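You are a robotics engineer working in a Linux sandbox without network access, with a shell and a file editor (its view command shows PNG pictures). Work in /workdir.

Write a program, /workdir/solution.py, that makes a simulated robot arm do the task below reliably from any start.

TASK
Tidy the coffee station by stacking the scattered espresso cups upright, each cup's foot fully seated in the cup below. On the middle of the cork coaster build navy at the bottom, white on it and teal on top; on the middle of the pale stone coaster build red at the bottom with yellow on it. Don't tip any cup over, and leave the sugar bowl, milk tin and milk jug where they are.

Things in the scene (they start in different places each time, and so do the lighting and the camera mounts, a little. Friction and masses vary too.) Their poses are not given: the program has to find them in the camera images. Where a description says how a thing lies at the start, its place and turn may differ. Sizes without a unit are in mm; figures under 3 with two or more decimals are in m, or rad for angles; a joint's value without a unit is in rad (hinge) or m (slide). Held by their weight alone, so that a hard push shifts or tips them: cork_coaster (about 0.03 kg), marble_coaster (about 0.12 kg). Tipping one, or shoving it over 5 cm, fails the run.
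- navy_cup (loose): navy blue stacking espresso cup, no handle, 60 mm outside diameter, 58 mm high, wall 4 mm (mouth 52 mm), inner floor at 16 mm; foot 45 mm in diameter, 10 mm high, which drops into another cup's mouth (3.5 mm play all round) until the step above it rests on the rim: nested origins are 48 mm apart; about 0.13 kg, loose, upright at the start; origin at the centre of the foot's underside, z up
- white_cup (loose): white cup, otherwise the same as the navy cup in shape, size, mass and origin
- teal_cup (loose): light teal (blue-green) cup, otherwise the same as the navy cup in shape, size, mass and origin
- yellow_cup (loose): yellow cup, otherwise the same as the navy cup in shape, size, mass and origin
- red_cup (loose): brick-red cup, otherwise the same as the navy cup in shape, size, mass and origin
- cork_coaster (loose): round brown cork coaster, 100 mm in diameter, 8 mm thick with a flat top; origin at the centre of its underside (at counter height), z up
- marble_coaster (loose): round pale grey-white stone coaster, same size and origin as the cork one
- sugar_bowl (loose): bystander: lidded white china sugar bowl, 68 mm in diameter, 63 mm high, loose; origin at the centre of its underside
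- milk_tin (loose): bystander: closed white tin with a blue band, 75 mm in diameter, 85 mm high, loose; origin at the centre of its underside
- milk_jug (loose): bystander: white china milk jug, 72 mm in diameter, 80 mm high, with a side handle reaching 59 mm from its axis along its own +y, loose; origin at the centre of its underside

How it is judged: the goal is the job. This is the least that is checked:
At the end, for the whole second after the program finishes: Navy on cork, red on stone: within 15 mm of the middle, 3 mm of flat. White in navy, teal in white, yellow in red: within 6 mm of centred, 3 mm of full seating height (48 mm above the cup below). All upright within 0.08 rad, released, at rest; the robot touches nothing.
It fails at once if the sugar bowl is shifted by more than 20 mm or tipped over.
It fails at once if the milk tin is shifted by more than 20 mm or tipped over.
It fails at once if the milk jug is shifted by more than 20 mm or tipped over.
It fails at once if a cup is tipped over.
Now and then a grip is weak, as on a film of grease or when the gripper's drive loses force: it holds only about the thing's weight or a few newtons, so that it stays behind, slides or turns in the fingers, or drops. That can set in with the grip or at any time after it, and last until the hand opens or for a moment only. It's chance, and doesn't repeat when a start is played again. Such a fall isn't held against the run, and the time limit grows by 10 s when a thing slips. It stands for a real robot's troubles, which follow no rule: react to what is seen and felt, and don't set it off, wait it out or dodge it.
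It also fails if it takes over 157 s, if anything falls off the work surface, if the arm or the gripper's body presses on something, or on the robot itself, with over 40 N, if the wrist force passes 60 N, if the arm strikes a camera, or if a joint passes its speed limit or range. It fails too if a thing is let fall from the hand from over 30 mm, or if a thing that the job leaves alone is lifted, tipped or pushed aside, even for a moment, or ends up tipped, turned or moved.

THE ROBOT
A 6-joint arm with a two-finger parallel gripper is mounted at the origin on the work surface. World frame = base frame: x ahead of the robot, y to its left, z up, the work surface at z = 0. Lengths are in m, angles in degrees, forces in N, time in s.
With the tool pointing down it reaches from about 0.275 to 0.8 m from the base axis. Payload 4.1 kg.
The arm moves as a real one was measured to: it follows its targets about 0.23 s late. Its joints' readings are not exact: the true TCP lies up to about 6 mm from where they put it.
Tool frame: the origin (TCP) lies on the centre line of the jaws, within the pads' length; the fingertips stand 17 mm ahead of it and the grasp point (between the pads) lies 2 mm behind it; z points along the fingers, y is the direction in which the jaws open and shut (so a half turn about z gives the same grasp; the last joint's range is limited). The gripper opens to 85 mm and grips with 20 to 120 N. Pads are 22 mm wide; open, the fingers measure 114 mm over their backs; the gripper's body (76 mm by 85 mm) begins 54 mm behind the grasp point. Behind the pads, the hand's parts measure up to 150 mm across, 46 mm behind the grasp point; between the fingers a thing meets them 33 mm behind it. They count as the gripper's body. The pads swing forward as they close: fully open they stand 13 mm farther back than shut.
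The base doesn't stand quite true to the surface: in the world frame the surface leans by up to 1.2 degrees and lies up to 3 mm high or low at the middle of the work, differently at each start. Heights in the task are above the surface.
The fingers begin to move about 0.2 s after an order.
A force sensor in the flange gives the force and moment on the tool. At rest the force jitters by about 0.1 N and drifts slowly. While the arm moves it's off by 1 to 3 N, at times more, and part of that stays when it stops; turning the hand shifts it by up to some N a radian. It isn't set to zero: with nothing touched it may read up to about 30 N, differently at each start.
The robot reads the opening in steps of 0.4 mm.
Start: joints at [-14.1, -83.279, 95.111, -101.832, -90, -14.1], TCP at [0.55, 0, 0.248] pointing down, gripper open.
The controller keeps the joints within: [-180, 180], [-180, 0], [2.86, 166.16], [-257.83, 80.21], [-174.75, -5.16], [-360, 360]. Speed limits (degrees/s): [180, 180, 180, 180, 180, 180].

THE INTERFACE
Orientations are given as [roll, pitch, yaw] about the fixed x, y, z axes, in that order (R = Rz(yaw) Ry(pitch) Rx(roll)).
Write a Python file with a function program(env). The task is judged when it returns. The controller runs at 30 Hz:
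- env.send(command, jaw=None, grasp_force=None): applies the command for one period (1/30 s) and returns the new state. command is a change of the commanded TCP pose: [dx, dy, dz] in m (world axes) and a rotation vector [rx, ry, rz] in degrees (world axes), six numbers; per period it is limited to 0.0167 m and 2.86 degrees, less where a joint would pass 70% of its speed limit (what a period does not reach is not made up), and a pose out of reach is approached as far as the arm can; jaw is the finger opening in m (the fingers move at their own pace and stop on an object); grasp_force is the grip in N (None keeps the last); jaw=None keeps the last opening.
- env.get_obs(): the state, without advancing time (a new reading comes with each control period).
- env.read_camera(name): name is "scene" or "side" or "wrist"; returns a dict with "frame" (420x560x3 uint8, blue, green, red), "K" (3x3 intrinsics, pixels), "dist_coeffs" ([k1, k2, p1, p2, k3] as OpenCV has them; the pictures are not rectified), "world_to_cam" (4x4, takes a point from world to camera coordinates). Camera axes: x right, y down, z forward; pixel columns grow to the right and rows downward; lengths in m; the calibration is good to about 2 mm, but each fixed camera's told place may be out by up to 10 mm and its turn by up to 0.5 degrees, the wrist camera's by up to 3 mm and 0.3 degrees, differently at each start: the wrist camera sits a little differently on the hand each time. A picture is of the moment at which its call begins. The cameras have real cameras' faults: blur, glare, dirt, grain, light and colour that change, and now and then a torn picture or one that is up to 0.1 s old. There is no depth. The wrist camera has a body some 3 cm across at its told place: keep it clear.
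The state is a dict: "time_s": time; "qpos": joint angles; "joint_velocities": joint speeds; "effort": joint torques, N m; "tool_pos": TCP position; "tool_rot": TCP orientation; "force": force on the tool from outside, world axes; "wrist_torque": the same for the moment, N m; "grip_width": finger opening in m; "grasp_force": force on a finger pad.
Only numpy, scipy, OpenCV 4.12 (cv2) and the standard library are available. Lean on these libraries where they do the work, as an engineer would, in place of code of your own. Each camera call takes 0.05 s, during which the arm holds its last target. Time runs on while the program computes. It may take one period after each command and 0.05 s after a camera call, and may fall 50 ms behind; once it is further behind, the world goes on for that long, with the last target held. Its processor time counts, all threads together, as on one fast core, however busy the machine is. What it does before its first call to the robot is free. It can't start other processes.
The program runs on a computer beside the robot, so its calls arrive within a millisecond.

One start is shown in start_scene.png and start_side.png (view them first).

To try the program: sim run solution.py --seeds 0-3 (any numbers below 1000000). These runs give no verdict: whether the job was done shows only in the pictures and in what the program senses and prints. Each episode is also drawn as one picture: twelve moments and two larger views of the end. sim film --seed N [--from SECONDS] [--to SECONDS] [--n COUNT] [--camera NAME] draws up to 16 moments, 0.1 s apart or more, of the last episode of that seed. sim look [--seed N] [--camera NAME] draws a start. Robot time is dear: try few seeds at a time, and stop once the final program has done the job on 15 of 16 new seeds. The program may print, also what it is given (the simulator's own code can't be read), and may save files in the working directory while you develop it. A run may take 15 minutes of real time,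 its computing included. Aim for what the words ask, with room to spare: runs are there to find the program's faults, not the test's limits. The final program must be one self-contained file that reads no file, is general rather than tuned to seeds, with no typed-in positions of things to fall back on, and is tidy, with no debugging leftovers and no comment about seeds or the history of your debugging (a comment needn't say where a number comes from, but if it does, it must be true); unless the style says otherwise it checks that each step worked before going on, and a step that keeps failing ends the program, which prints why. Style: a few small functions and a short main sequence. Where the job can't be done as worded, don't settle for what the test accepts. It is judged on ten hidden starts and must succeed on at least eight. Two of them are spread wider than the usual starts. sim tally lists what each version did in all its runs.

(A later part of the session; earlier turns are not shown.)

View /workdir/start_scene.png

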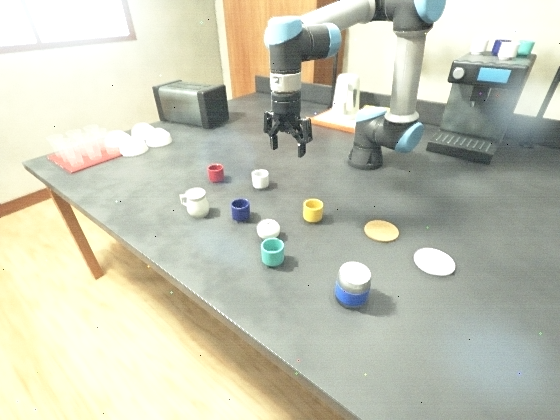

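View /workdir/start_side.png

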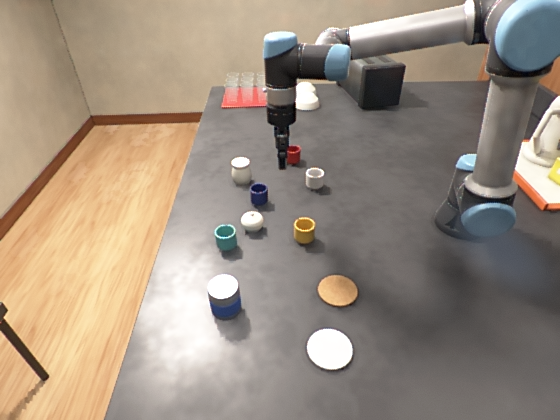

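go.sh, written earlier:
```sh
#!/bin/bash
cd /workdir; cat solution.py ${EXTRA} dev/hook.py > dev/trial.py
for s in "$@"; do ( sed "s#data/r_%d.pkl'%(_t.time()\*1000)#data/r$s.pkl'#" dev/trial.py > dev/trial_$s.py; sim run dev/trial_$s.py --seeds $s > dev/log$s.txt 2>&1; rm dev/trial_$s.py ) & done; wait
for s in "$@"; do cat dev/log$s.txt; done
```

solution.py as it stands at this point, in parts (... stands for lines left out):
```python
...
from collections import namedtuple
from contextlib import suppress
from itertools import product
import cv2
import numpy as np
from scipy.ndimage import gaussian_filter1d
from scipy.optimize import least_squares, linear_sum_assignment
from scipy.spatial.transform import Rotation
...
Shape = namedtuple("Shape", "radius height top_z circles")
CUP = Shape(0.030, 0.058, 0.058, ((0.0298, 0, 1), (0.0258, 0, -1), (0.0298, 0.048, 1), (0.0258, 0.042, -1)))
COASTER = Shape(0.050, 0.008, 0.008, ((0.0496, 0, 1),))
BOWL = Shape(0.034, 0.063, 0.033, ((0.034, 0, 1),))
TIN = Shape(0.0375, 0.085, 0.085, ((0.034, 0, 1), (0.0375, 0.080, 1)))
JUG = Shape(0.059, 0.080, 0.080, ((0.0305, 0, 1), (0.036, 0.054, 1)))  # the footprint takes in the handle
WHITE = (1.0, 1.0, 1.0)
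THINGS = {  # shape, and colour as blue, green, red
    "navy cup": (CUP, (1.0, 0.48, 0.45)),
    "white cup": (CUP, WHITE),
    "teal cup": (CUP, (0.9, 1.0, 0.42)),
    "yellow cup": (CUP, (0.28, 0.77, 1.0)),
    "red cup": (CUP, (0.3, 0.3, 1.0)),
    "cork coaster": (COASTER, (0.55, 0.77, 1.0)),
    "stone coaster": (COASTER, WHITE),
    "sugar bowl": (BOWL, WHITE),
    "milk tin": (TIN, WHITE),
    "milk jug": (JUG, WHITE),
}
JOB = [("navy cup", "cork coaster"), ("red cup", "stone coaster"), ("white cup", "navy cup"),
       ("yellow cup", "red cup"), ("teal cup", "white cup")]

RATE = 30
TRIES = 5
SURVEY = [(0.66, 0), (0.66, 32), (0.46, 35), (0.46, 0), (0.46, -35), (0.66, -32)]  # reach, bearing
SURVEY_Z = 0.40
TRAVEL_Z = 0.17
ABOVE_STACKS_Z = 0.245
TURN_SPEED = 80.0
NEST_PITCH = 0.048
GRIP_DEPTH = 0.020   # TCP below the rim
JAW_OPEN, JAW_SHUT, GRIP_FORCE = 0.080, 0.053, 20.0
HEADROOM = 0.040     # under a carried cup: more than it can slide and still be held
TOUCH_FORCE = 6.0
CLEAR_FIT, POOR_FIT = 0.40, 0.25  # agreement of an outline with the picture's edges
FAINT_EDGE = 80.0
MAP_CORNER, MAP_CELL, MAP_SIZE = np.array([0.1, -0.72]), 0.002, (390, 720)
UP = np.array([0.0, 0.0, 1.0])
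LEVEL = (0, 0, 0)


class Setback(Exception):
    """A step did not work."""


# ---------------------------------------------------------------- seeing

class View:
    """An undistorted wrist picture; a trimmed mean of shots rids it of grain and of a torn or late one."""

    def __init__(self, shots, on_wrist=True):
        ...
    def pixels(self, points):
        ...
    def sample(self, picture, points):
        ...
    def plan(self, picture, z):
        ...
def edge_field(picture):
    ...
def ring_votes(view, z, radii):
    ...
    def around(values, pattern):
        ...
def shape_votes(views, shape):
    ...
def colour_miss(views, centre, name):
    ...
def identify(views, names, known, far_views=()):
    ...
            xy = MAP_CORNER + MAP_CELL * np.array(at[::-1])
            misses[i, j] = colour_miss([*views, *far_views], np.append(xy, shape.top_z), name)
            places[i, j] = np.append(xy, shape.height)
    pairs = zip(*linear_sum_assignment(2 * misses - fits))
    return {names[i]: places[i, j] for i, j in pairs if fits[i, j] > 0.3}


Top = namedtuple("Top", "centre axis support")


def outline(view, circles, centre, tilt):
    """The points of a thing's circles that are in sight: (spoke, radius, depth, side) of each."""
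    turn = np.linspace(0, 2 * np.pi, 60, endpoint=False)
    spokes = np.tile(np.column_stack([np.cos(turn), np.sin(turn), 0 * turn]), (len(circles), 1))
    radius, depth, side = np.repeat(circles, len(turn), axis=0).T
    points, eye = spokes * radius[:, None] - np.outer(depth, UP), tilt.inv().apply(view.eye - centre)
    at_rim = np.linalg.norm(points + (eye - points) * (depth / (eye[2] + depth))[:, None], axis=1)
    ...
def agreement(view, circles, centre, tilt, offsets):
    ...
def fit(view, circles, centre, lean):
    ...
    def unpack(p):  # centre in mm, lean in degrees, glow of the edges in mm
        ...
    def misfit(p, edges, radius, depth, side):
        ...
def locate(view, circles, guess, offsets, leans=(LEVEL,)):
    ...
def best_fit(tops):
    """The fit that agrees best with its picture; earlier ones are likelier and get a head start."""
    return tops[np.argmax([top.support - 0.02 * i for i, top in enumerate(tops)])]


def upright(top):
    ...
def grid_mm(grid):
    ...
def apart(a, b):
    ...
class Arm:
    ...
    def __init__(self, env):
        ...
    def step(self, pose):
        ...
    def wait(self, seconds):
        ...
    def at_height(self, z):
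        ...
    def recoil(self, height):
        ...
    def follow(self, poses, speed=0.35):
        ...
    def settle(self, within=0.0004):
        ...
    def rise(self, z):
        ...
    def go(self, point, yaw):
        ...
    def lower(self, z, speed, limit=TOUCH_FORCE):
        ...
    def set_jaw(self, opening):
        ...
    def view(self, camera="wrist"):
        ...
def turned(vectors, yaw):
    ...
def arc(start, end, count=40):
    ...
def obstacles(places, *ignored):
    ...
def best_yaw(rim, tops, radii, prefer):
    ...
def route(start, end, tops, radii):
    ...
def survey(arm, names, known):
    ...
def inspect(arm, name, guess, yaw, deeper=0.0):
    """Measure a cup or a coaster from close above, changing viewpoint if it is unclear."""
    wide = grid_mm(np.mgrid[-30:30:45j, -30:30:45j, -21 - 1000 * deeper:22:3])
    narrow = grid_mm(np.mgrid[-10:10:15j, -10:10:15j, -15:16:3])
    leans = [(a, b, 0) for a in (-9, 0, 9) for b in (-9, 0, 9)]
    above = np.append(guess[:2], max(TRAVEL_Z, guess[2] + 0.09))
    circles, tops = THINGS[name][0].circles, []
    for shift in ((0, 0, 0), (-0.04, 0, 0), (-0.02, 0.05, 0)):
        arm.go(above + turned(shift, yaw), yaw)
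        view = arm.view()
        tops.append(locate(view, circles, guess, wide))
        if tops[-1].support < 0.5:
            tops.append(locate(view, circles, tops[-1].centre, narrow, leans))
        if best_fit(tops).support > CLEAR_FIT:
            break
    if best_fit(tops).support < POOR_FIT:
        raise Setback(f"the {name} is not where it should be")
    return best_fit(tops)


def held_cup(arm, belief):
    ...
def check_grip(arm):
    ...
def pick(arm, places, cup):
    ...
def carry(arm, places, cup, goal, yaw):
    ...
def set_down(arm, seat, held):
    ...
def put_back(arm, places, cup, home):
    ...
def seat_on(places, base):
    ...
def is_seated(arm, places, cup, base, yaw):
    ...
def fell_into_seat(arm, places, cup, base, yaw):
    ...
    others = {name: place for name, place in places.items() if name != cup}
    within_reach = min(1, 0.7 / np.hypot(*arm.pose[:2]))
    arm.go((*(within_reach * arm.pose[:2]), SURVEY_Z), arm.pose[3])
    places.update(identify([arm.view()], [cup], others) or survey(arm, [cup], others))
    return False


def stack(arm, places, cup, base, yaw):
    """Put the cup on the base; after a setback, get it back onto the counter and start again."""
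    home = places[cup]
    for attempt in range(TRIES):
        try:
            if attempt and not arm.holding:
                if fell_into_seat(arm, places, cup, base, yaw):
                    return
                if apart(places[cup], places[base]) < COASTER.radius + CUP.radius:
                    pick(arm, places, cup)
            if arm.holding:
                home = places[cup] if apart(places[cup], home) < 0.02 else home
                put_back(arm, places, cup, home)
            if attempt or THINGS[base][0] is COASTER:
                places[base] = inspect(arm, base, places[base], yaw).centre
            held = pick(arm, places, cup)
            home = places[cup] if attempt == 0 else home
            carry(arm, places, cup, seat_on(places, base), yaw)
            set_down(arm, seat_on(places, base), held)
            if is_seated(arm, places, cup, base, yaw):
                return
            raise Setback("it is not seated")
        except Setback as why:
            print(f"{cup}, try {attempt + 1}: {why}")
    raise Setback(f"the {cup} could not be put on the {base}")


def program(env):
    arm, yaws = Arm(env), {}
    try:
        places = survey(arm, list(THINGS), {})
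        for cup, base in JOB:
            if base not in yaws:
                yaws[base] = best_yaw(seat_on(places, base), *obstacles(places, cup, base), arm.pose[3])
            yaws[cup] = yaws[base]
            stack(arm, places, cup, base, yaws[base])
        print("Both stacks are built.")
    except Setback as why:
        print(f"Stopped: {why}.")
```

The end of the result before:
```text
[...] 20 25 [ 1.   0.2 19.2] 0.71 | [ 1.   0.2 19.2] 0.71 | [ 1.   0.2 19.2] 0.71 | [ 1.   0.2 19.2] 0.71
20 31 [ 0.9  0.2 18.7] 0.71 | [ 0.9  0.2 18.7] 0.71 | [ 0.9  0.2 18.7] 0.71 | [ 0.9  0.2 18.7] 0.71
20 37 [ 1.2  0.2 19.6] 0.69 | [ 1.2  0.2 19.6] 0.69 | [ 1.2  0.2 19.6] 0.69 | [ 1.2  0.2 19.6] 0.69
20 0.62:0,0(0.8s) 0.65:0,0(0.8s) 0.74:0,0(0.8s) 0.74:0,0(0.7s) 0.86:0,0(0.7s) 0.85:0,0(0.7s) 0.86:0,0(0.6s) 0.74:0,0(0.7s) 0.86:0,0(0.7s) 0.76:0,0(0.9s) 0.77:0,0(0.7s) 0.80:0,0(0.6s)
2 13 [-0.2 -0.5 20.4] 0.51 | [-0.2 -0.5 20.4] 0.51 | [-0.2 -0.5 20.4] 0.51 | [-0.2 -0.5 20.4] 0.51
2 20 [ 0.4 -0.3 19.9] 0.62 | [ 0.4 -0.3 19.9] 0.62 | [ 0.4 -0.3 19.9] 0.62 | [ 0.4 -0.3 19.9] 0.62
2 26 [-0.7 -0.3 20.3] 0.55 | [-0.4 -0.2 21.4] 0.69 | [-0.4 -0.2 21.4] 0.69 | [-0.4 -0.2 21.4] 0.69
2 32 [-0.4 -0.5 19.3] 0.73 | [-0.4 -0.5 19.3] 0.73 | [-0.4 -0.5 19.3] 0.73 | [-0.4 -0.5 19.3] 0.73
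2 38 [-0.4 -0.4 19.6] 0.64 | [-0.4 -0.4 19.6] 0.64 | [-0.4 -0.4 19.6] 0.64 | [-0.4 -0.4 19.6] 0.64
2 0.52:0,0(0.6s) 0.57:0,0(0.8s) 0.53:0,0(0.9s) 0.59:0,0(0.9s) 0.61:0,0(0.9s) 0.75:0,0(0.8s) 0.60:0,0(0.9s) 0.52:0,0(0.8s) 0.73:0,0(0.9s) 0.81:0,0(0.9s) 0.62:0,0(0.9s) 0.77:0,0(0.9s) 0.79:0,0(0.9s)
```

```bash
cd /workdir/dev; python3 - <<'E'
sys_argv=None
import sys; sys.argv=['x']
exec(open('t9.py').read())
REC,L=pickle.load(open('data/r26.pkl','rb'))
r=REC[12]; print([(c*1000,np.degrees(ax[:2]),round(float(s),2)) for a,(c,ax,s) in r['fits']])
for d in (0,.001,.002,.003):
    f=inspect(A(r),'red cup',r['fits'][0][1][0]+d,0,deeper=.048);print(f.centre*1000,np.degrees(f.axis[:2]),f.support)
E
cd ..; dev/go.sh 26 24 28 29 | grep -v "lower touch True above floor [4-8]"
```

```text
[(array([508.1, -21.7,  56.9]), array([0. , 0.7]), 0.43), (array([508.2, -21.7,  57.3]), array([0.1, 0.7]), 0.42)]
[506.2 -21.2  50.5] [ 3.7 -5.3] 0.4467606
[508.1 -21.7  56.9] [0.1 0.7] 0.4280946
[508.1 -21.8  57.2] [-0.1  0.7] 0.43145424
[508.2 -21.7  57.2] [-0.   0.7] 0.4288137
seed 26: ran (109.24 s, 3.21 s of it while the program computed)
  peaks (forces smoothed over 0.04 s; joint_speed as a share of its limit): {'wrist_N': 15.82, 'joint_speed': 0.4}
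  printed:
    margins [20 22 20 29 29 15 15 45 40 40] scores [42 76 64 81 57 80 74 82 65 78]
    14.9 identify navy cup [508 -23] white cup [390 184] teal cup [ 486 -207] yellow cup [674 234] red cup [ 584 -215] cork coaster [ 459 -381] stone coaster [480 512] sugar bowl [654 -14] milk tin [716 348] milk jug [ 674 -337]
    16.9 inspect cork coaster yaw -30 d [-0.1  0.8  3.8] at [ 459.9 -381.2   11.8] lean [0.4 0.9] sup 0.88 v8
    19.4 inspect navy cup yaw -28 d [-0.6  1.4 -1.7] at [507.4 -22.6  56.3] lean [-0.   0.1] sup 0.43 v9
    26.5 held_cup [ 1.   0.3 21.9] lean [ 0.2 -0.3] sup 0.34 v11 w 60.0 f 22
    32.7 inspect navy cup yaw -30 d [ 0.6 -0.   1.5] at [ 460.5 -381.2   71.3] lean [0.2 0.7] sup 0.48 v14
    37.7 inspect stone coaster yaw -28 d [ 1.2  4.2 -1.1] at [481.2 516.2   6.9] lean [-0.9 -0.2] sup 0.93 v15
    42.0 inspect red cup yaw -30 d [0.3 0.3 2.5] at [ 584.3 -215.7   60.5] lean [0.  0.5] sup 0.66 v16
    45.8 held_cup [ 0.1  0.4 20.4] lean [ 0.1 -0.2] sup 0.44 v17 w 59.6 f 22
    57.5 inspect red cup yaw -28 d [ 0.3 -0.3  0.2] at [481.5 515.9  65.1] lean [-0.1 -0.5] sup 0.73 v21
    59.8 inspect white cup yaw -30 d [ 1.1  3.1 -1.4] at [391.1 187.1  56.6] lean [-0.1  0.2] sup 0.55 v22
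    63.7 held_cup [-0.1  0.5 20.8] lean [-0.  0.] sup 0.49 v23 w 58.1 f 22
    68.1 held_cup [-0.   0.3 21.2] lean [-0.  -0.3] sup 0.63 v24 w 58.1 f 22
    74.5 inspect white cup yaw -30 d [-0.3  0.6 -1.9] at [ 460.3 -380.6  117.3] lean [0.1 0.6] sup 0.72 v27
    78.3 inspect yellow cup yaw -76 d [2.8 3.5 0.8] at [676.8 237.5  58.8] lean [-0.7 -0.2] sup 0.80 v28
    82.1 held_cup [ 0.   0.3 19.8] lean [ 0.1 -0.5] sup 0.67 v29 w 59.6 f 22
    91.6 inspect yellow cup yaw -28 d [0.2 0.1 0.5] at [481.7 516.  113.6] lean [-0.4 -0.4] sup 0.74 v33
    95.7 inspect teal cup yaw -28 d [-0.1 -1.2  2.7] at [ 485.9 -209.2   60.7] lean [0.2 0.2] sup 0.63 v34
    99.6 held_cup [ 0.3  0.5 20.4] lean [ 0.4 -0. ] sup 0.43 v35 w 60.4 f 22
    101.7 held_cup [-0.   0.5 19.3] lean [0.1 0.2] sup 0.55 v36 w 60.4 f 22
    107.9 inspect teal cup yaw -30 d [0.3 0.3 1.2] at [ 460.6 -380.3  166.6] lean [0.3 0.5] sup 0.58 v39
    Both stacks are built.
seed 26 drawn, picture: /workdir/pics/film_34_26.png
1 run
seed 24: ran (97.21 s, 3.44 s of it while the program computed)
  peaks (forces smoothed over 0.04 s; joint_speed as a share of its limit): {'wrist_N': 12.69, 'joint_speed': 0.4}
  printed:
    margins [49 24 26 43 47  8  8 14 36 14] scores [72 54 81 62 78 71 70 62 68 57]
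    14.9 identify navy cup [474 160] white cup [ 486 -175] teal cup [ 582 -325] yellow cup [488 445] red cup [526   2] cork coaster [ 612 -185] stone coaster [592 158] sugar bowl [650  20] milk tin [706 296] milk jug [ 718 -307]
    17.0 inspect cork coaster yaw -32 d [-0.7 -2.5  1.6] at [ 611.3 -188.5    9.6] lean [-1.2 -0.9] sup 0.89 v8
    19.5 inspect navy cup yaw -31 d [ 0.4 -3.4  1.2] at [474.4 156.6  59.2] lean [-1.5 -0.8] sup 0.69 v9
    23.3 held_cup [-0.1  1.7 23. ] lean [-0.2 -1.3] sup 0.51 v10 w 60.0 f 22
    27.2 held_cup [-0.6  1.9 22. ] lean [-0.1 -1.2] sup 0.61 v11 w 60.0 f 22
    33.9 inspect navy cup yaw -32 d [ 0.2 -0.9 -0.4] at [ 611.5 -189.3   67.2] lean [-0.8 -0.8] sup 0.75 v14
    36.2 inspect stone coaster yaw -30 d [ 1.7 -2.8  7.2] at [593.7 155.2  15.2] lean [-1.5 -1.1] sup 0.91 v15
    37.9 inspect red cup yaw -30 d [ 0.8 -1.   1.6] at [526.8   1.   59.6] lean [-1.1 -0.5] sup 0.77 v16
    41.7 held_cup [-0.7  1.7 19.8] lean [-0.2 -1.4] sup 0.56 v17 w 60.4 f 22
    49.7 inspect red cup yaw -30 d [ 0.1 -1.2 -1.1] at [593.8 154.1  72.1] lean [-1.2 -1.2] sup 0.69 v21
    52.1 inspect white cup yaw -30 d [-2.   1.7 -2.9] at [ 484.  -174.3   55.1] lean [-1.1 -0.5] sup 0.52 v22
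    55.9 held_cup [-0.5  1.8 21.2] lean [-0.2 -1.2] sup 0.61 v23 w 59.6 f 22
    64.2 inspect white cup yaw -32 d [-0.4 -0.5 -1. ] at [ 611.1 -189.8  114.2] lean [-1.1 -0.5] sup 0.54 v27
    68.0 inspect yellow cup yaw -33 d [ 3.  -4.3 10.9] at [491.  441.7  68.9] lean [-1.3 -1.4] sup 0.65 v28
    71.7 held_cup [-0.9  1.6 18.9] lean [ 0.1 -1.8] sup 0.75 v29 w 59.6 f 22
    80.7 inspect yellow cup yaw -30 d [-0.  -1.1  1.2] at [593.7 152.9 121.3] lean [-1.3 -1.1] sup 0.64 v33
    83.7 inspect teal cup yaw -14 d [-1.3 -0.3 -1.5] at [ 580.7 -326.3   56.5] lean [-0.9 -0.5] sup 0.82 v34
    87.6 held_cup [-0.4  1.9 19.9] lean [-0.6 -1. ] sup 0.66 v35 w 58.5 f 22
    95.9 inspect teal cup yaw -32 d [-0.2 -0.5  0.3] at [ 610.8 -190.4  162.4] lean [-0.9 -0.5] sup 0.82 v39
    Both stacks are built.
seed 24 drawn, picture: /workdir/pics/film_33_24.png
1 run
seed 28: ran (109.14 s, 3.51 s of it while the program computed)
  peaks (forces smoothed over 0.04 s; joint_speed as a share of its limit): {'wrist_N': 20.98, 'joint_speed': 0.4}
  printed:
    margins [26 21 21 25 25 18 18 16 28 16] scores [51 76 75 67 60 72 86 74 61 47]
    14.9 identify navy cup [504 300] white cup [ 588 -217] teal cup [ 480 -323] yellow cup [666 184] red cup [520 150] cork coaster [514 470] stone coaster [ 378 -255] sugar bowl [677 -23] milk tin [672 316] milk jug [ 672 -303]
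    19.6 inspect cork coaster yaw -33 d [ 1.6 -3.1  4.9] at [515.6 466.9  12.9] lean [-0.2 -1.4] sup 0.80 v8
    21.3 inspect navy cup yaw -34 d [-0.5 -1.7  1.5] at [503.5 298.3  59.5] lean [-0.9 -0.8] sup 0.51 v9
    25.1 held_cup [-0.6  1.  22.9] lean [-0.5 -0.4] sup 0.34 v10 w 60.4 f 22
    35.4 inspect navy cup yaw -33 d [ 0.2 -0.9 -0.5] at [515.8 466.   70.4] lean [-1.1 -1. ] sup 0.46 v16
    40.0 inspect stone coaster yaw -34 d [-2.5  0.2  0.6] at [ 375.5 -255.8    8.6] lean [-1.3  0.2] sup 0.91 v17
    42.8 inspect red cup yaw -34 d [-1.1 -0.3  3.5] at [518.9 149.7  61.5] lean [-1.1 -0.2] sup 0.73 v18
    46.6 held_cup [-1.1  1.  20.6] lean [-0.7 -0.5] sup 0.56 v19 w 60.4 f 22
    49.9 held_cup [-0.9  1.2 16.3] lean [-0.5 -0.1] sup 0.47 v20 w 60.4 f 24
    56.1 inspect red cup yaw -34 d [ 0.3 -0.9  0.7] at [ 375.8 -256.7   67.2] lean [-0.6  0.2] sup 0.76 v23
    57.9 inspect white cup yaw -35 d [-2.2  1.9  3.5] at [ 585.8 -216.1   61.5] lean [-0.8  0.2] sup 0.77 v24
    61.8 held_cup [-1.   1.2 21.2] lean [-0.7 -0.2] sup 0.62 v25 w 59.3 f 22
    73.3 inspect white cup yaw -33 d [-0.  -0.6  0.6] at [515.8 465.4 119. ] lean [-1.2 -0.4] sup 0.55 v29
    75.5 inspect yellow cup yaw -50 d [-1.  -1.9  7.2] at [665.  182.1  65.2] lean [-1.  -0.3] sup 0.61 v30
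    79.3 held_cup [-1.2  1.1 19.9] lean [-0.4 -0.8] sup 0.51 v31 w 60.4 f 22
    90.0 inspect yellow cup yaw -34 d [-0.2 -0.5  0.2] at [ 375.6 -257.2  115.5] lean [-0.5  0.2] sup 0.59 v35
    91.5 inspect teal cup yaw -34 d [-0.4  1.1  2.7] at [ 479.6 -322.9   60.7] lean [-0.6  0.3] sup 0.79 v36
    95.3 held_cup [-0.8  1.1 21.2] lean [-0.2 -0.3] sup 0.45 v37 w 60.4 f 22
    107.8 inspect teal cup yaw -33 d [-0.2 -0.7 -0. ] at [515.6 464.7 167. ] lean [-0.9 -0.8] sup 0.49 v41
    Both stacks are built.
seed 28 drawn, picture: /workdir/pics/film_36_28.png
1 run
seed 29: ran (100.0 s, 3.1 s of it while the program computed)
  peaks (forces smoothed over 0.04 s; joint_speed as a share of its limit): {'wrist_N': 16.89, 'joint_speed': 0.4}
  printed:
    margins [31 22 22 33 33 16 16 23 49 23] scores [62 74 74 80 70 81 82 72 70 66]
    14.8 identify navy cup [584 115] white cup [ 348 -255] teal cup [602 390] yellow cup [ 594 -161] red cup [ 556 -410] cork coaster [360 322] stone coaster [502 -47] sugar bowl [652 -25] milk tin [734 302] milk jug [ 656 -303]
    19.1 inspect cork coaster yaw -33 d [-0.9  3.1 -2.1] at [359.1 325.1   5.9] lean [-0.4  1.4] sup 0.93 v8
    21.3 inspect navy cup yaw -34 d [-0.2  0.7  1.7] at [583.8 116.7  59.7] lean [-0.6  1.7] sup 0.57 v9
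    25.1 held_cup [ 0.2 -0.3 23.9] lean [-0.2  0.9] sup 0.42 v10 w 59.6 f 22
    27.7 held_cup [-0.4 -0.3 22.1] lean [-0.6  0.5] sup 0.53 v11 w 59.6 f 22
    34.0 inspect navy cup yaw -33 d [ 0.3  0.9 -1.5] at [359.4 326.   62.4] lean [-0.3  1. ] sup 0.67 v14
    36.6 inspect stone coaster yaw -35 d [0.  1.1 5.2] at [502.  -46.9  13.2] lean [-0.9  1.7] sup 0.95 v15
    39.1 inspect red cup yaw 9 d [-0.8  2.2 14.1] at [ 555.2 -407.8   72.1] lean [-0.1  1.7] sup 0.74 v16
    42.8 held_cup [ 0.1  0.2 19.5] lean [0.2 1.1] sup 0.62 v17 w 60.0 f 22
    51.9 inspect red cup yaw -35 d [-0.3  0.6 -0.3] at [501.7 -46.3  70.9] lean [-0.2  1.3] sup 0.78 v21
    53.8 inspect white cup yaw -36 d [2.6 3.  7.6] at [ 350.6 -253.    65.6] lean [-0.1  1.5] sup 0.74 v22
    57.6 held_cup [-0.4 -0.1 20.8] lean [-0.9  0.9] sup 0.70 v23 w 60.0 f 22
    68.0 inspect white cup yaw -33 d [ 0.3  1.  -0.1] at [359.7 327.  110.2] lean [-0.5  0.9] sup 0.67 v27
    71.3 inspect yellow cup yaw -35 d [-0.3 -0.   8.9] at [ 593.7 -162.    66.9] lean [-0.2  1.5] sup 0.83 v28
    75.1 held_cup [-1.  -0.2 19.5] lean [-1.   0.6] sup 0.67 v29 w 59.3 f 22
    83.2 inspect yellow cup yaw -35 d [0.1 0.9 0.5] at [501.8 -45.4 119.4] lean [-0.3  1.4] sup 0.75 v33
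    86.1 inspect teal cup yaw -37 d [ 1.3  1.3 -2.4] at [603.3 391.3  55.6] lean [-0.5  0.8] sup 0.77 v34
    90.0 held_cup [-0.9 -0.1 20. ] lean [-0.8  0.3] sup 0.65 v35 w 59.3 f 22
    98.7 inspect teal cup yaw -33 d [0.3 0.8 0.6] at [360.  327.9 158.8] lean [-0.1  0.8] sup 0.79 v39
    Both stacks are built.
seed 29 drawn, picture: /workdir/pics/film_35_29.png
1 run
```

```bash
cd /workdir; cat > dev/ed.py <<'E'
s=open('solution.py').read()
s=s.replace('''    """The fit that agrees best with its picture; earlier ones are likelier and get a head start."""
    return tops[np.argmax([top.support - 0.02 * i for i, top in enumerate(tops)])]''','''    """The fit that agrees best with its picture; earlier and upright ones are likelier and get a head start."""
    return tops[np.argmax([top.support - 0.01 * i + 0.06 * upright(top) for i, top in enumerate(tops)])]''')
s=s.replace('''        if best_fit(tops).support > CLEAR_FIT:
            break
    if best_fit(tops).support < POOR_FIT:
        raise Setback(f"the {name} is not where it should be")
    return best_fit(tops)
''','''        top = best_fit(tops)
        if top.support > CLEAR_FIT and upright(top):
            break
    if top.support < POOR_FIT:
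        raise Setback(f"the {name} is not where it should be")
    return top
''')
a=s.index('def stack('); b=s.index('def program(')
s=s[:a]+'''def stack(arm, places, cup, base, yaw):
    """Put the cup on the base; after a setback, get it back onto the counter and start again."""
    home = places[cup]
    for attempt in range(TRIES):
        try:
            if apart(places[cup], home) < 0.02:
                home = places[cup]  # measured from closer by now
            if attempt and not arm.holding:
                if fell_into_seat(arm, places, cup, base, yaw):
                    return
                if apart(places[cup], places[base]) < COASTER.radius + CUP.radius:
                    pick(arm, places, cup)
            if arm.holding:
                put_back(arm, places, cup, home)
            if attempt or THINGS[base][0] is COASTER:
                places[base] = inspect(arm, base, places[base], yaw).centre
            held = pick(arm, places, cup)
            carry(arm, places, cup, seat_on(places, base), yaw)
            set_down(arm, seat_on(places, base), held)
            if is_seated(arm, places, cup, base, yaw):
                return
            raise Setback("it is not seated")
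        except Setback as why:
            print(f"{cup}, try {attempt + 1}: {why}")
    raise Setback(f"the {cup} could not be put on the {base}")


'''+s[b:]
a=s.index('RATE = 30'); b=s.index('class Setback')
s=s[:a]+'''RATE = 30
TRIES = 5
SURVEY = [(0.66, 0), (0.66, 32), (0.46, 35), (0.46, 0), (0.46, -35), (0.66, -32)]  # reach, bearing
SURVEY_Z, ABOVE_STACKS_Z, TRAVEL_Z = 0.40, 0.245, 0.17
TURN_SPEED = 80.0
NEST_PITCH = 0.048
GRIP_DEPTH = 0.020  # of the TCP below the rim
HEADROOM = 0.040  # under a carried cup: more than it can slide and still be held
JAW_OPEN, JAW_SHUT = 0.080, 0.053
GRIP_FORCE, TOUCH_FORCE = 20.0, 6.0
FAINT_EDGE = 80.0  # squared gradient at which an edge counts half
CLEAR_FIT, POOR_FIT = 0.40, 0.25  # agreement of an outline with the picture's edges
MAP_CORNER, MAP_CELL, MAP_SIZE = np.array([0.1, -0.72]), 0.002, (390, 720)
UP, LEVEL = np.array([0.0, 0.0, 1.0]), (0, 0, 0)

# A measured thing: the centre of its top, its axis, and how well the picture supports them.
Top = namedtuple("Top", "centre axis support")


'''+s[b:].replace('Top = namedtuple("Top", "centre axis support")\n\n\n','')
open('solution.py','w').write(s)
E
python3 dev/ed.py; cat solution.py; awk 'length>120{print FILENAME": "FNR}' solution.py; python3 -m pyflakes solution.py
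```

```text
"""Stack espresso cups on two coasters, guided by the wrist camera and the force sensor.

Every thing is found by the circle on its top. The held cup and the cup it goes into are
measured by the same camera at the same yaw, so errors of calibration cancel between them.
Lengths are in m, angles in degrees. A thing's place is the centre of its top.
"""
from collections import namedtuple
from contextlib import suppress
from itertools import product

import cv2
import numpy as np
from scipy.ndimage import gaussian_filter1d
from scipy.optimize import least_squares, linear_sum_assignment
from scipy.spatial.transform import Rotation

# Footprint radius, height, height of the top circle, and the circles seen from above, each as
# (radius, depth below the top one, +1 for an outer edge or -1 for an inner one).
Shape = namedtuple("Shape", "radius height top_z circles")
CUP = Shape(0.030, 0.058, 0.058, ((0.0298, 0, 1), (0.0258, 0, -1), (0.0298, 0.048, 1), (0.0258, 0.042, -1)))
COASTER = Shape(0.050, 0.008, 0.008, ((0.0496, 0, 1),))
BOWL = Shape(0.034, 0.063, 0.033, ((0.034, 0, 1),))
TIN = Shape(0.0375, 0.085, 0.085, ((0.034, 0, 1), (0.0375, 0.080, 1)))
JUG = Shape(0.059, 0.080, 0.080, ((0.0305, 0, 1), (0.036, 0.054, 1)))  # the footprint takes in the handle

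WHITE = (1.0, 1.0, 1.0)
THINGS = {  # shape, and colour as blue, green, red
    "navy cup": (CUP, (1.0, 0.48, 0.45)),
    "white cup": (CUP, WHITE),
    "teal cup": (CUP, (0.9, 1.0, 0.42)),
    "yellow cup": (CUP, (0.28, 0.77, 1.0)),
    "red cup": (CUP, (0.3, 0.3, 1.0)),
    "cork coaster": (COASTER, (0.55, 0.77, 1.0)),
    "stone coaster": (COASTER, WHITE),
    "sugar bowl": (BOWL, WHITE),
    "milk tin": (TIN, WHITE),
    "milk jug": (JUG, WHITE),
}
JOB = [("navy cup", "cork coaster"), ("red cup", "stone coaster"), ("white cup", "navy cup"),
       ("yellow cup", "red cup"), ("teal cup", "white cup")]

RATE = 30
TRIES = 5
SURVEY = [(0.66, 0), (0.66, 32), (0.46, 35), (0.46, 0), (0.46, -35), (0.66, -32)]  # reach, bearing
SURVEY_Z, ABOVE_STACKS_Z, TRAVEL_Z = 0.40, 0.245, 0.17
TURN_SPEED = 80.0
NEST_PITCH = 0.048
GRIP_DEPTH = 0.020  # of the TCP below the rim
HEADROOM = 0.040  # under a carried cup: more than it can slide and still be held
JAW_OPEN, JAW_SHUT = 0.080, 0.053
GRIP_FORCE, TOUCH_FORCE = 20.0, 6.0
FAINT_EDGE = 80.0  # squared gradient at which an edge counts half
CLEAR_FIT, POOR_FIT = 0.40, 0.25  # agreement of an outline with the picture's edges
MAP_CORNER, MAP_CELL, MAP_SIZE = np.array([0.1, -0.72]), 0.002, (390, 720)
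UP, LEVEL = np.array([0.0, 0.0, 1.0]), (0, 0, 0)

# A measured thing: the centre of its top, its axis, and how well the picture supports them.
Top = namedtuple("Top", "centre axis support")


class Setback(Exception):
    """A step did not work."""


# ---------------------------------------------------------------- seeing

class View:
    """An undistorted wrist picture; a trimmed mean of shots rids it of grain and of a torn or late one."""

    def __init__(self, shots, on_wrist=True):
        shot = shots[-1]
        self.matrix = shot["K"] @ shot["world_to_cam"][:3]
        self.eye = np.linalg.inv(shot["world_to_cam"])[:3, 3]
        frames = np.array([s["frame"] for s in shots])
        frame = (frames.sum(axis=0, dtype=np.float32) - frames.min(axis=0) - frames.max(axis=0)) / (len(shots) - 2)
        self.image = cv2.undistort(frame, shot["K"], shot["dist_coeffs"])
        self.free = np.full(frame.shape[:2], not on_wrist, np.float32)  # where the hand does not hide the scene
        self.free[3:255, 3:-3] = self.free[3:312, 160:335] = self.free[3:345, 180:300] = 1
        self.edges = cv2.GaussianBlur(edge_field(self.image) * self.free[..., None], (0, 0), 0.8)

    def pixels(self, points):
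        rays = points @ self.matrix[:, :3].T + self.matrix[:, 3]
        return rays[..., :2] / rays[..., 2:]

    def sample(self, picture, points):
        """The picture's values at an (n, m, 3) array of world points."""
        return cv2.remap(picture, self.pixels(points).astype(np.float32), None, cv2.INTER_LINEAR)

    def plan(self, picture, z):
        """The picture redrawn on the map at height z; its rows run along x."""
        grid = np.array([[0, MAP_CELL, MAP_CORNER[0]], [MAP_CELL, 0, MAP_CORNER[1]], [0, 0, z], [0, 0, 1]])
        return cv2.warpPerspective(picture, self.matrix @ grid, MAP_SIZE[::-1],
                                   flags=cv2.INTER_LINEAR | cv2.WARP_INVERSE_MAP)


def edge_field(picture):
    """Cosine and sine of twice the gradient's angle, fading to zero where there is no edge."""
    picture = cv2.GaussianBlur(picture, (0, 0), 0.6)
    gx, gy = cv2.Sobel(picture, -1, 1, 0, scale=1 / 8), cv2.Sobel(picture, -1, 0, 1, scale=1 / 8)
    xx, yy, xy = (cv2.transform(g, np.ones((1, 3))) for g in (gx * gx, gy * gy, gx * gy))
    power = xx + yy + FAINT_EDGE
    return cv2.merge([(xx - yy) / power, 2 * xy / power])


def ring_votes(view, z, radii):
    """For each cell of the map at height z, how well edges follow circles about it, and the share in sight."""
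    edges, free = edge_field(view.plan(view.image, z)), view.plan(view.free, z)
    half = int(max(radii) / MAP_CELL) + 3
    y, x = np.mgrid[-half:half + 1, -half:half + 1]
    band = sum(np.exp(-(np.hypot(x, y) - radius / MAP_CELL) ** 2) for radius in radii)
    twice = 2 * np.arctan2(y, x)

    def around(values, pattern):
        return cv2.filter2D(values * free, -1, band * pattern / band.sum(), borderType=cv2.BORDER_CONSTANT)

    return around(edges[..., 0], np.cos(twice)) + around(edges[..., 1], np.sin(twice)), around(1, 1)


def shape_votes(views, shape):
    """A map of how well the shape would explain the views if it stood on each cell."""
    depths, total, sight = {depth for _, depth, _ in shape.circles}, 0, 0.3
    for view, depth in product(views, depths):
        vote, share = ring_votes(view, shape.top_z - depth, [r for r, d, _ in shape.circles if d == depth])
        weight = share * (1 if depth == 0 else 1 / (len(depths) - 1))
        visible = 1 if depth == 0 else 0.6  # lower circles are partly hidden by the thing itself
        total += cv2.dilate(vote, np.ones((3, 3))) * weight * visible
        sight += weight * share * visible ** 2
    return cv2.GaussianBlur(total / sight, (0, 0), 0.8)


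def colour_miss(views, centre, name):
    """The squared distance of the colour about centre from the named thing's, brightness aside."""
    spots = centre + grid_mm(np.mgrid[-18:18:9j, -18:18:9j, 0:1])[None]
    seen = np.vstack([view.sample(view.image, spots)[view.sample(view.free, spots) > 0.5] for view in views])
    colour, wanted = seen.sum(axis=0) + 1, np.array(THINGS[name][1])
    return np.sum((colour / np.linalg.norm(colour) - wanted / np.linalg.norm(wanted)) ** 2)


def identify(views, names, known, far_views=()):
    """Find the named things on the counter, away from the known ones; far views count for colour only."""
    vacant = np.ones(MAP_SIZE, np.float32)
    for name, place in known.items():
        if THINGS[name][0] is not COASTER:
            cell = ((place[:2] - MAP_CORNER) / MAP_CELL).astype(int)
            cv2.circle(vacant, cell[::-1].tolist(), int(0.05 / MAP_CELL), 0, -1)
    votes = {shape: shape_votes(views, shape) * vacant for shape in {THINGS[name][0] for name in names}}
    best = np.max(list(votes.values()), axis=0)

    sites = len(names) + 3
    fits, misses = np.zeros((2, len(names), sites))
    places = np.zeros((len(names), sites, 3))
    for j in range(sites):
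        peak = cv2.minMaxLoc(best)[3]
        cv2.circle(best, peak, int(0.06 / MAP_CELL), 0, -1)
        near = cv2.circle(np.zeros(MAP_SIZE, np.uint8), peak, int(0.024 / MAP_CELL), 1, -1)
        for i, name in enumerate(names):
            shape = THINGS[name][0]
            _, fits[i, j], _, at = cv2.minMaxLoc(votes[shape], near)
            xy = MAP_CORNER + MAP_CELL * np.array(at[::-1])
            misses[i, j] = colour_miss([*views, *far_views], np.append(xy, shape.top_z), name)
            places[i, j] = np.append(xy, shape.height)
    pairs = zip(*linear_sum_assignment(2 * misses - fits))
    return {names[i]: places[i, j] for i, j in pairs if fits[i, j] > 0.3}


def outline(view, circles, centre, tilt):
    """The points of a thing's circles that are in sight: (spoke, radius, depth, side) of each."""
    turn = np.linspace(0, 2 * np.pi, 60, endpoint=False)
    spokes = np.tile(np.column_stack([np.cos(turn), np.sin(turn), 0 * turn]), (len(circles), 1))
    radius, depth, side = np.repeat(circles, len(turn), axis=0).T
    points, eye = spokes * radius[:, None] - np.outer(depth, UP), tilt.inv().apply(view.eye - centre)
    at_rim = np.linalg.norm(points + (eye - points) * (depth / (eye[2] + depth))[:, None], axis=1)
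    seen = (depth == 0) | (side * (at_rim - radius) > 0.003)
    seen &= view.sample(view.free, centre + tilt.apply(points)[None])[0] > 0.5
    return spokes[seen], radius[seen], depth[seen], side[seen]


def agreement(view, circles, centre, tilt, offsets):
    """How well the circles run along the picture's edges (0 to 1), for each offset of their centre."""
    spokes, radius, depth, _ = outline(view, circles, centre, tilt)
    points = centre + tilt.apply(spokes * radius[:, None] - np.outer(depth, UP))
    dx, dy = (view.pixels(points + 1e-3 * tilt.apply(np.cross(UP, spokes))) - view.pixels(points)).T
    twice = 2 * np.arctan2(dx, -dy)
    wanted = np.column_stack([np.cos(twice), np.sin(twice)]).astype(np.float32).ravel()
    rays = (points @ view.matrix[:, :3].T + view.matrix[:, 3]).astype(np.float32)
    shifts = (offsets @ view.matrix[:, :3].T).astype(np.float32)
    u, v, w = (shifts[:, None, k] + rays[:, k] for k in range(3))
    return cv2.remap(view.edges, u / w, v / w, cv2.INTER_NEAREST).reshape(len(offsets), -1) @ wanted / len(twice)


def fit(view, circles, centre, lean):
    """Refine a thing's centre and axis on the edges nearest to its circles."""
    steps = np.linspace(-0.003, 0.003, 41)

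    def unpack(p):  # centre in mm, lean in degrees, glow of the edges in mm
        return p[:3] / 1000, Rotation.from_rotvec([p[3], p[4], 0], degrees=True)

    def misfit(p, edges, radius, depth, side):
        middle, tilt = unpack(p)
        eye, rays = (view.eye - middle) @ tilt.as_matrix(), (edges - view.eye) @ tilt.as_matrix()
        hits = eye[:2] - rays[:, :2] * ((eye[2] + depth) / rays[:, 2])[:, None]
        miss = 1000 * (np.linalg.norm(hits, axis=1) - radius) - side * (depth == 0) * p[5]
        return np.concatenate([miss, 0.02 * p[3:5], [p[5] * (0.3 if len(circles) > 1 else 30)]])

    p = np.array([*(1000 * centre), *lean[:2], 0.0])
    for window in (0.002, 0.0015, 0.001):
        middle, tilt = unpack(p)
        spokes, radius, depth, side = outline(view, circles, middle, tilt)
        points = spokes[:, None] * (radius[:, None] + steps)[..., None] - np.outer(depth, UP)[:, None]
        points = middle + points @ tilt.as_matrix().T
        slope = np.linalg.norm(gaussian_filter1d(view.sample(view.image, points), 2.5, axis=1, order=1), axis=2)
        slope *= (slope >= np.roll(slope, 1, 1)) & (slope > np.roll(slope, -1, 1)) & (np.abs(steps) <= window)
        edges, use = points[np.arange(len(points)), slope.argmax(1)], slope.max(1) > 0.8
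        if use.sum() < 20:
            return Top(centre, UP, 0.0)
        p = least_squares(misfit, p, args=(edges[use], radius[use], depth[use], side[use]),
                          loss="cauchy", f_scale=0.3, max_nfev=12, xtol=1e-6).x
    middle, tilt = unpack(p)
    return Top(middle, tilt.apply(UP), agreement(view, circles, middle, tilt, np.zeros((1, 3)))[0])


def locate(view, circles, guess, offsets, leans=(LEVEL,)):
    """Try the offsets from the guess at each lean, and refine the best."""
    batches = np.array_split(offsets, len(offsets) // 4000 + 1)
    scores = np.array([np.concatenate([agreement(view, circles, guess, tilt, batch) for batch in batches])
                       for tilt in Rotation.from_rotvec(leans, degrees=True)])
    i, j = np.unravel_index(scores.argmax(), scores.shape)
    return fit(view, circles, guess + offsets[j], leans[i])


def best_fit(tops):
    """The fit that agrees best with its picture; earlier and upright ones are likelier and get a head start."""
    return tops[np.argmax([top.support - 0.01 * i + 0.06 * upright(top) for i, top in enumerate(tops)])]


def upright(top):
    return top.axis[2] > np.cos(np.radians(4.5))


def grid_mm(grid):
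    return grid.reshape(3, -1).T / 1000


def apart(a, b):
    return np.hypot(a[0] - b[0], a[1] - b[1])


# ---------------------------------------------------------------- moving

class Arm:
    """Moves the hand, pointing down, through poses [x, y, z, yaw]."""

    def __init__(self, env):
        self.env, self.state = env, env.get_obs()
        self.pose = np.append(self.state["tool_pos"], self.state["tool_rot"][2])
        self.jaw, self.holding = JAW_OPEN, False

    def step(self, pose):
        """Aim at the pose for one period, watching for the loss of a held cup."""
        change = np.subtract(pose, self.pose)
        self.state = self.env.send([*change[:3], 0, 0, change[3]], jaw=self.jaw, grasp_force=GRIP_FORCE)
        self.pose = np.array(pose)
        if self.holding and self.state["grip_width"] < JAW_SHUT + 0.003:
            self.jaw, self.holding = JAW_OPEN, False
            self.recoil(0.015)
            raise Setback("the cup slipped out of the hand")

    def wait(self, seconds):
        for _ in range(round(seconds * RATE)):
            self.step(self.pose)

    def at_height(self, z):
        return [*self.pose[:2], z, self.pose[3]]

    def recoil(self, height):
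        """Aim above the hand's actual height, which stops a descent in spite of the arm's lag."""
        self.step(self.at_height(self.state["tool_pos"][2] + height))
        self.wait(0.07)

    def follow(self, poses, speed=0.35):
        """Run through the poses, starting and ending gently."""
        poses = np.vstack([self.pose, poses])
        legs = np.diff(poses, axis=0)
        times = np.maximum(np.linalg.norm(legs[:, :3], axis=1) / speed, np.abs(legs[:, 3]) / TURN_SPEED)
        times = np.append(0, np.cumsum(times + 1e-9))
        count = int(RATE * max(times[-1] * np.pi / 2, 0.8 * np.sqrt(times[-1]))) + 2
        for t in times[-1] * (1 - np.cos(np.linspace(0, np.pi, count)[1:])) / 2:
            self.step([np.interp(t, times, column) for column in poses.T])

    def settle(self, within=0.0004):
        """Wait for the arm to catch up, making good any part of the move that it skipped."""
        for _ in range(RATE):
            miss = self.pose[:3] - self.state["tool_pos"]
            turn = (self.pose[3] - self.state["tool_rot"][2] + 180) % 360 - 180
            if np.linalg.norm(miss) < within and abs(turn) < 200 * within:
                return
            if np.abs(self.state["joint_velocities"]).max() < 0.2 and np.linalg.norm(miss) > 0.002:
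                self.env.send([*miss, 0, 0, turn])
                self.wait(0.4)
            self.step(self.pose)

    def rise(self, z):
        if z > self.pose[2]:
            self.follow([self.at_height(z)], 0.25)

    def go(self, point, yaw):
        """Move the empty hand over the things to a point, swinging round the base."""
        self.rise(min(point[2], ABOVE_STACKS_Z))
        self.follow(arc(self.pose, [*point, yaw]))
        self.settle()

    def lower(self, z, speed, limit=TOUCH_FORCE):
        """Go down to z; stop and return True on meeting a force above the limit."""
        zero, z = self.state["force"][2], min(z, self.pose[2])
        for _ in range(int(((self.pose[2] - z) / speed + 0.4) * RATE)):
            self.step(self.at_height(max(z, self.pose[2] - speed / RATE)))
            if self.state["force"][2] - zero > limit:
                touch = self.state["tool_pos"][2]
                self.recoil(0.15 * speed)
                self.step(self.at_height(touch))
                return True
        return False

    def set_jaw(self, opening):
        """Open or shut the fingers and wait until they stand still."""
        self.jaw, self.holding = opening, False
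        self.wait(0.35)
        for _ in range(12):
            before = self.state["grip_width"]
            self.wait(0.1)
            if abs(self.state["grip_width"] - before) < 0.0005:
                break

    def view(self, camera="wrist"):
        shots = []
        for _ in range(5):
            self.state = self.env.get_obs()
            shots.append(self.env.read_camera(camera))
        return View(shots, camera == "wrist")


def turned(vectors, yaw):
    """Vectors given in the hand's heading, in world axes."""
    return Rotation.from_euler("z", yaw, degrees=True).apply(vectors)


def arc(start, end, count=40):
    """Poses from start to end with even change of reach and bearing."""
    ends = [[np.hypot(p[0], p[1]), np.arctan2(p[1], p[0]), *p[2:]] for p in (start, end)]
    reach, bearing, *rest = np.linspace(*ends, count).T
    return np.column_stack([reach * np.cos(bearing), reach * np.sin(bearing), *rest])


def obstacles(places, *ignored):
    """Places and footprint radii of all things but the ignored ones."""
    names = [name for name in places if name not in ignored]
    return np.array([places[n] for n in names]), np.array([THINGS[n][0].radius for n in names])


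def best_yaw(rim, tops, radii, prefer):
    """The yaw that leaves the open hand most room round a cup, with little turning."""
    yaws = np.degrees(np.arctan2(rim[1], rim[0])) + np.arange(-110, 111, 5)
    behind = tops[:, 2] - (rim[2] - GRIP_DEPTH)
    near = (behind > -0.028) & (np.linalg.norm(tops[:, :2] - rim[:2], axis=1) > 0.025)
    offset, behind = tops[near, :2] - rim[:2], behind[near]
    span = np.interp(behind, [0.0, 0.020, 0.046], [0.055, 0.064, 0.075])
    depth = np.interp(behind, [0.0, 0.020, 0.046, 0.054, 0.09, 0.10], [0.012, 0.018, 0.020, 0.038, 0.038, 0.09])
    cos, sin = np.cos(np.radians(yaws))[:, None], np.sin(np.radians(yaws))[:, None]
    ahead = np.abs(cos * offset[:, 0] + sin * offset[:, 1]) - depth
    aside = np.abs(cos * offset[:, 1] - sin * offset[:, 0]) - span
    room = np.min(np.hypot(ahead.clip(0), aside.clip(0)) - radii[near], axis=1, initial=0.035)
    return yaws[np.argmax(room - 4e-5 * np.abs(yaws - prefer))]


def route(start, end, tops, radii):
    """Poses for a carried cup: low and over bare counter, where a fall does no harm."""
    poses = arc(start, end)
    along, chord = np.linspace(0, np.pi, len(poses)), end[:2] - start[:2]
    side = np.array([-chord[1], chord[0]]) / (np.linalg.norm(chord) + 1e-9)
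    bends = np.mgrid[-0.2:0.2:21j, -0.08:0.08:9j, -0.04:0.04:3j].reshape(3, -1).T
    paths = poses[:, :2] + (bends @ np.sin(np.outer([1, 2, 3], along)))[..., None] * side
    gaps = np.linalg.norm(paths[:, :, None] - tops[:, :2], axis=3) - radii - CUP.radius
    reach = np.linalg.norm(paths, axis=2)
    toll = 1 + 12 * (1 - gaps / 0.03).clip(0, 1.5).sum(axis=2) + 2000 * (np.abs(reach - 0.53) - 0.22).clip(0)
    lengths = np.linalg.norm(np.diff(paths, axis=1), axis=2)
    best = np.argmin((lengths * toll[:, 1:]).sum(axis=1))

    hang = CUP.height - GRIP_DEPTH
    clear = np.where(gaps[best] < 0.02, hang + HEADROOM, np.where(gaps[best] < 0.07, 0.042, -1))
    need = np.maximum((tops[:, 2] + clear).max(axis=1), hang + HEADROOM + 0.015)
    run = np.append(0, np.cumsum(lengths[best]))
    poses[:, :2], poses[:, 2] = paths[best], (need - np.abs(run[:, None] - run)).max(axis=1)
    return poses


# ---------------------------------------------------------------- the steps of the job

def survey(arm, names, known):
    """Look over the whole work area for the named things, twice if one is missing."""
    views = []
    for shift in (0, 12):
        for reach, bearing in SURVEY:
            bearing += shift * np.sign(bearing + 1)
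            arm.go((reach * np.cos(np.radians(bearing)), reach * np.sin(np.radians(bearing)), SURVEY_Z), bearing)
            views.append(arm.view())
        found = identify(views, names, known, [arm.view("scene"), arm.view("side")])
        if len(found) == len(names):
            return found
    raise Setback("cannot find the " + " or the ".join(name for name in names if name not in found))


def inspect(arm, name, guess, yaw, deeper=0.0):
    """Measure a cup or a coaster from close above, changing viewpoint if it is unclear."""
    wide = grid_mm(np.mgrid[-30:30:45j, -30:30:45j, -21 - 1000 * deeper:22:3])
    narrow = grid_mm(np.mgrid[-10:10:15j, -10:10:15j, -15:16:3])
    leans = [(a, b, 0) for a in (-9, 0, 9) for b in (-9, 0, 9)]
    above = np.append(guess[:2], max(TRAVEL_Z, guess[2] + 0.09))
    circles, tops = THINGS[name][0].circles, []
    for shift in ((0, 0, 0), (-0.04, 0, 0), (-0.02, 0.05, 0)):
        arm.go(above + turned(shift, yaw), yaw)
        view = arm.view()
        tops.append(locate(view, circles, guess, wide))
        if tops[-1].support < 0.5:
            tops.append(locate(view, circles, tops[-1].centre, narrow, leans))
        top = best_fit(tops)
        if top.support > CLEAR_FIT and upright(top):
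            break
    if top.support < POOR_FIT:
        raise Setback(f"the {name} is not where it should be")
    return top


def held_cup(arm, belief):
    """The cup's pose in the hand; the belief stands unless the picture clearly shows a better one."""
    view, tcp, yaw = arm.view(), arm.state["tool_pos"], arm.pose[3]
    gripped, slid = np.mgrid[-4:4:17j, -5:5:21j, 0:1], np.mgrid[-8:8:25j, -5:5:15j, -39:10:1.5]
    top = best_fit([locate(view, CUP.circles, tcp + GRIP_DEPTH * UP, turned(grid_mm(grid), yaw))
                    for grid in (gripped, slid)])
    tilt, _ = Rotation.align_vectors(turned(belief.axis, yaw), UP)
    unmoved = agreement(view, CUP.circles, tcp + turned(belief.centre, yaw), tilt, np.zeros((1, 3)))[0]
    if top.support < max(0.33, min(unmoved, belief.support) + 0.08):
        return belief
    if not upright(top):
        raise Setback("the cup has turned in the fingers")
    return Top(turned(top.centre - tcp, -yaw), turned(top.axis, -yaw), top.support)


def check_grip(arm):
    if abs(arm.state["grip_width"] - 2 * CUP.radius) > 0.004:
        raise Setback("the fingers are not closed on the cup")
    if arm.state["grasp_force"] < 0.4 * GRIP_FORCE:
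        raise Setback("the grip is weak")


def pick(arm, places, cup):
    """Grip the cup, lift it, check that it came along, and return how it is held."""
    yaw = best_yaw(places[cup], *obstacles(places, cup), arm.pose[3])
    top = inspect(arm, cup, places[cup], yaw)
    places[cup], grip = top.centre, top.centre - GRIP_DEPTH * top.axis
    arm.follow([[*grip[:2], grip[2] + rise, yaw] for rise in (0.07, 0.05)], 0.2)
    arm.settle(0.003)
    if arm.lower(grip[2], 0.05, limit=10.0):
        raise Setback("the fingers met something on the way down")
    arm.set_jaw(JAW_SHUT)
    check_grip(arm)
    arm.holding = True
    arm.rise(arm.pose[2] + HEADROOM + 0.01)
    arm.settle(0.003)
    check_grip(arm)
    held = held_cup(arm, Top(GRIP_DEPTH * UP, UP, 0.0))
    if held.centre[2] < GRIP_DEPTH - 0.010:
        raise Setback("the cup slid in the fingers")
    return held


def carry(arm, places, cup, goal, yaw):
    """Take the held cup to above the goal."""
    poses = route(arm.pose, np.append(goal, yaw), *obstacles(places, cup))
    arm.rise(poses[0, 2])
    poses[:, 2] = np.maximum(poses[:, 2], arm.pose[2] - np.linalg.norm(poses[:, :2] - arm.pose[:2], axis=1))
    arm.follow(poses, 0.25)
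    arm.settle(0.002)


def set_down(arm, seat, held):
    """Line the cup's foot up with its seat, lower it until it rests there, and let go."""
    for stop, speed in ((0.016, 0.025), (-0.006, 0.012)):
        held = held_cup(arm, held)
        tcp = seat - turned(held.centre - NEST_PITCH * (held.axis - UP), arm.pose[3])
        arm.follow([[*tcp[:2], *arm.pose[2:]]], 0.1)
        if arm.lower(tcp[2] + stop, speed):
            break
    arm.wait(0.1)
    proud = held_cup(arm, held).centre[2] + arm.state["tool_pos"][2] - seat[2]
    if proud > 0.007:
        raise Setback(f"the cup stopped {1000 * proud:.0f} mm short of its seat")
    arm.set_jaw(JAW_OPEN)


def put_back(arm, places, cup, home):
    """Stand the held cup on its first spot on the counter, by touch alone."""
    carry(arm, places, cup, home, best_yaw(home, *obstacles(places, cup), arm.pose[3]))
    arm.lower(home[2] - GRIP_DEPTH - 0.004, 0.02)
    arm.set_jaw(JAW_OPEN)
    places[cup] = home


def seat_on(places, base):
    """Where the rim of a cup seated on base lies."""
    return places[base] + UP * (NEST_PITCH if THINGS[base][0] is CUP else CUP.height)


def is_seated(arm, places, cup, base, yaw):
    """Look at the released cup: is it centred on the base, fully down and upright?"""
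    seat = seat_on(places, base)
    top = inspect(arm, cup, seat, yaw, deeper=NEST_PITCH)
    if top.centre[2] < seat[2] - NEST_PITCH / 2:
        raise Setback(f"the {base} is empty")
    places[cup] = top.centre
    return apart(top.centre, seat) < 0.006 and abs(top.centre[2] - seat[2]) < 0.006 and upright(top)


def fell_into_seat(arm, places, cup, base, yaw):
    """Find a cup that is not in the hand: on its base, where it stood, nearby or anywhere. True if seated."""
    arm.set_jaw(JAW_OPEN)
    with suppress(Setback):
        if THINGS[base][0] is CUP and apart(arm.pose, places[base]) < 0.05:
            return is_seated(arm, places, cup, base, yaw)
        if apart(arm.pose, places[cup]) < 0.02:
            places[cup] = inspect(arm, cup, places[cup], arm.pose[3]).centre
            return False
    others = {name: place for name, place in places.items() if name != cup}
    within_reach = min(1, 0.7 / np.hypot(*arm.pose[:2]))
    arm.go((*(within_reach * arm.pose[:2]), SURVEY_Z), arm.pose[3])
    places.update(identify([arm.view()], [cup], others) or survey(arm, [cup], others))
    return False


def stack(arm, places, cup, base, yaw):
    """Put the cup on the base; after a setback, get it back onto the counter and start again."""
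    home = places[cup]
    for attempt in range(TRIES):
        try:
            if apart(places[cup], home) < 0.02:
                home = places[cup]  # measured from closer by now
            if attempt and not arm.holding:
                if fell_into_seat(arm, places, cup, base, yaw):
                    return
                if apart(places[cup], places[base]) < COASTER.radius + CUP.radius:
                    pick(arm, places, cup)
            if arm.holding:
                put_back(arm, places, cup, home)
            if attempt or THINGS[base][0] is COASTER:
                places[base] = inspect(arm, base, places[base], yaw).centre
            held = pick(arm, places, cup)
            carry(arm, places, cup, seat_on(places, base), yaw)
            set_down(arm, seat_on(places, base), held)
            if is_seated(arm, places, cup, base, yaw):
                return
            raise Setback("it is not seated")
        except Setback as why:
            print(f"{cup}, try {attempt + 1}: {why}")
    raise Setback(f"the {cup} could not be put on the {base}")


def program(env):
    arm, yaws = Arm(env), {}
    try:
        places = survey(arm, list(THINGS), {})
        for cup, base in JOB:
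            if base not in yaws:
                yaws[base] = best_yaw(seat_on(places, base), *obstacles(places, cup, base), arm.pose[3])
            yaws[cup] = yaws[base]
            stack(arm, places, cup, base, yaws[base])
        print("Both stacks are built.")
    except Setback as why:
        print(f"Stopped: {why}.")
```

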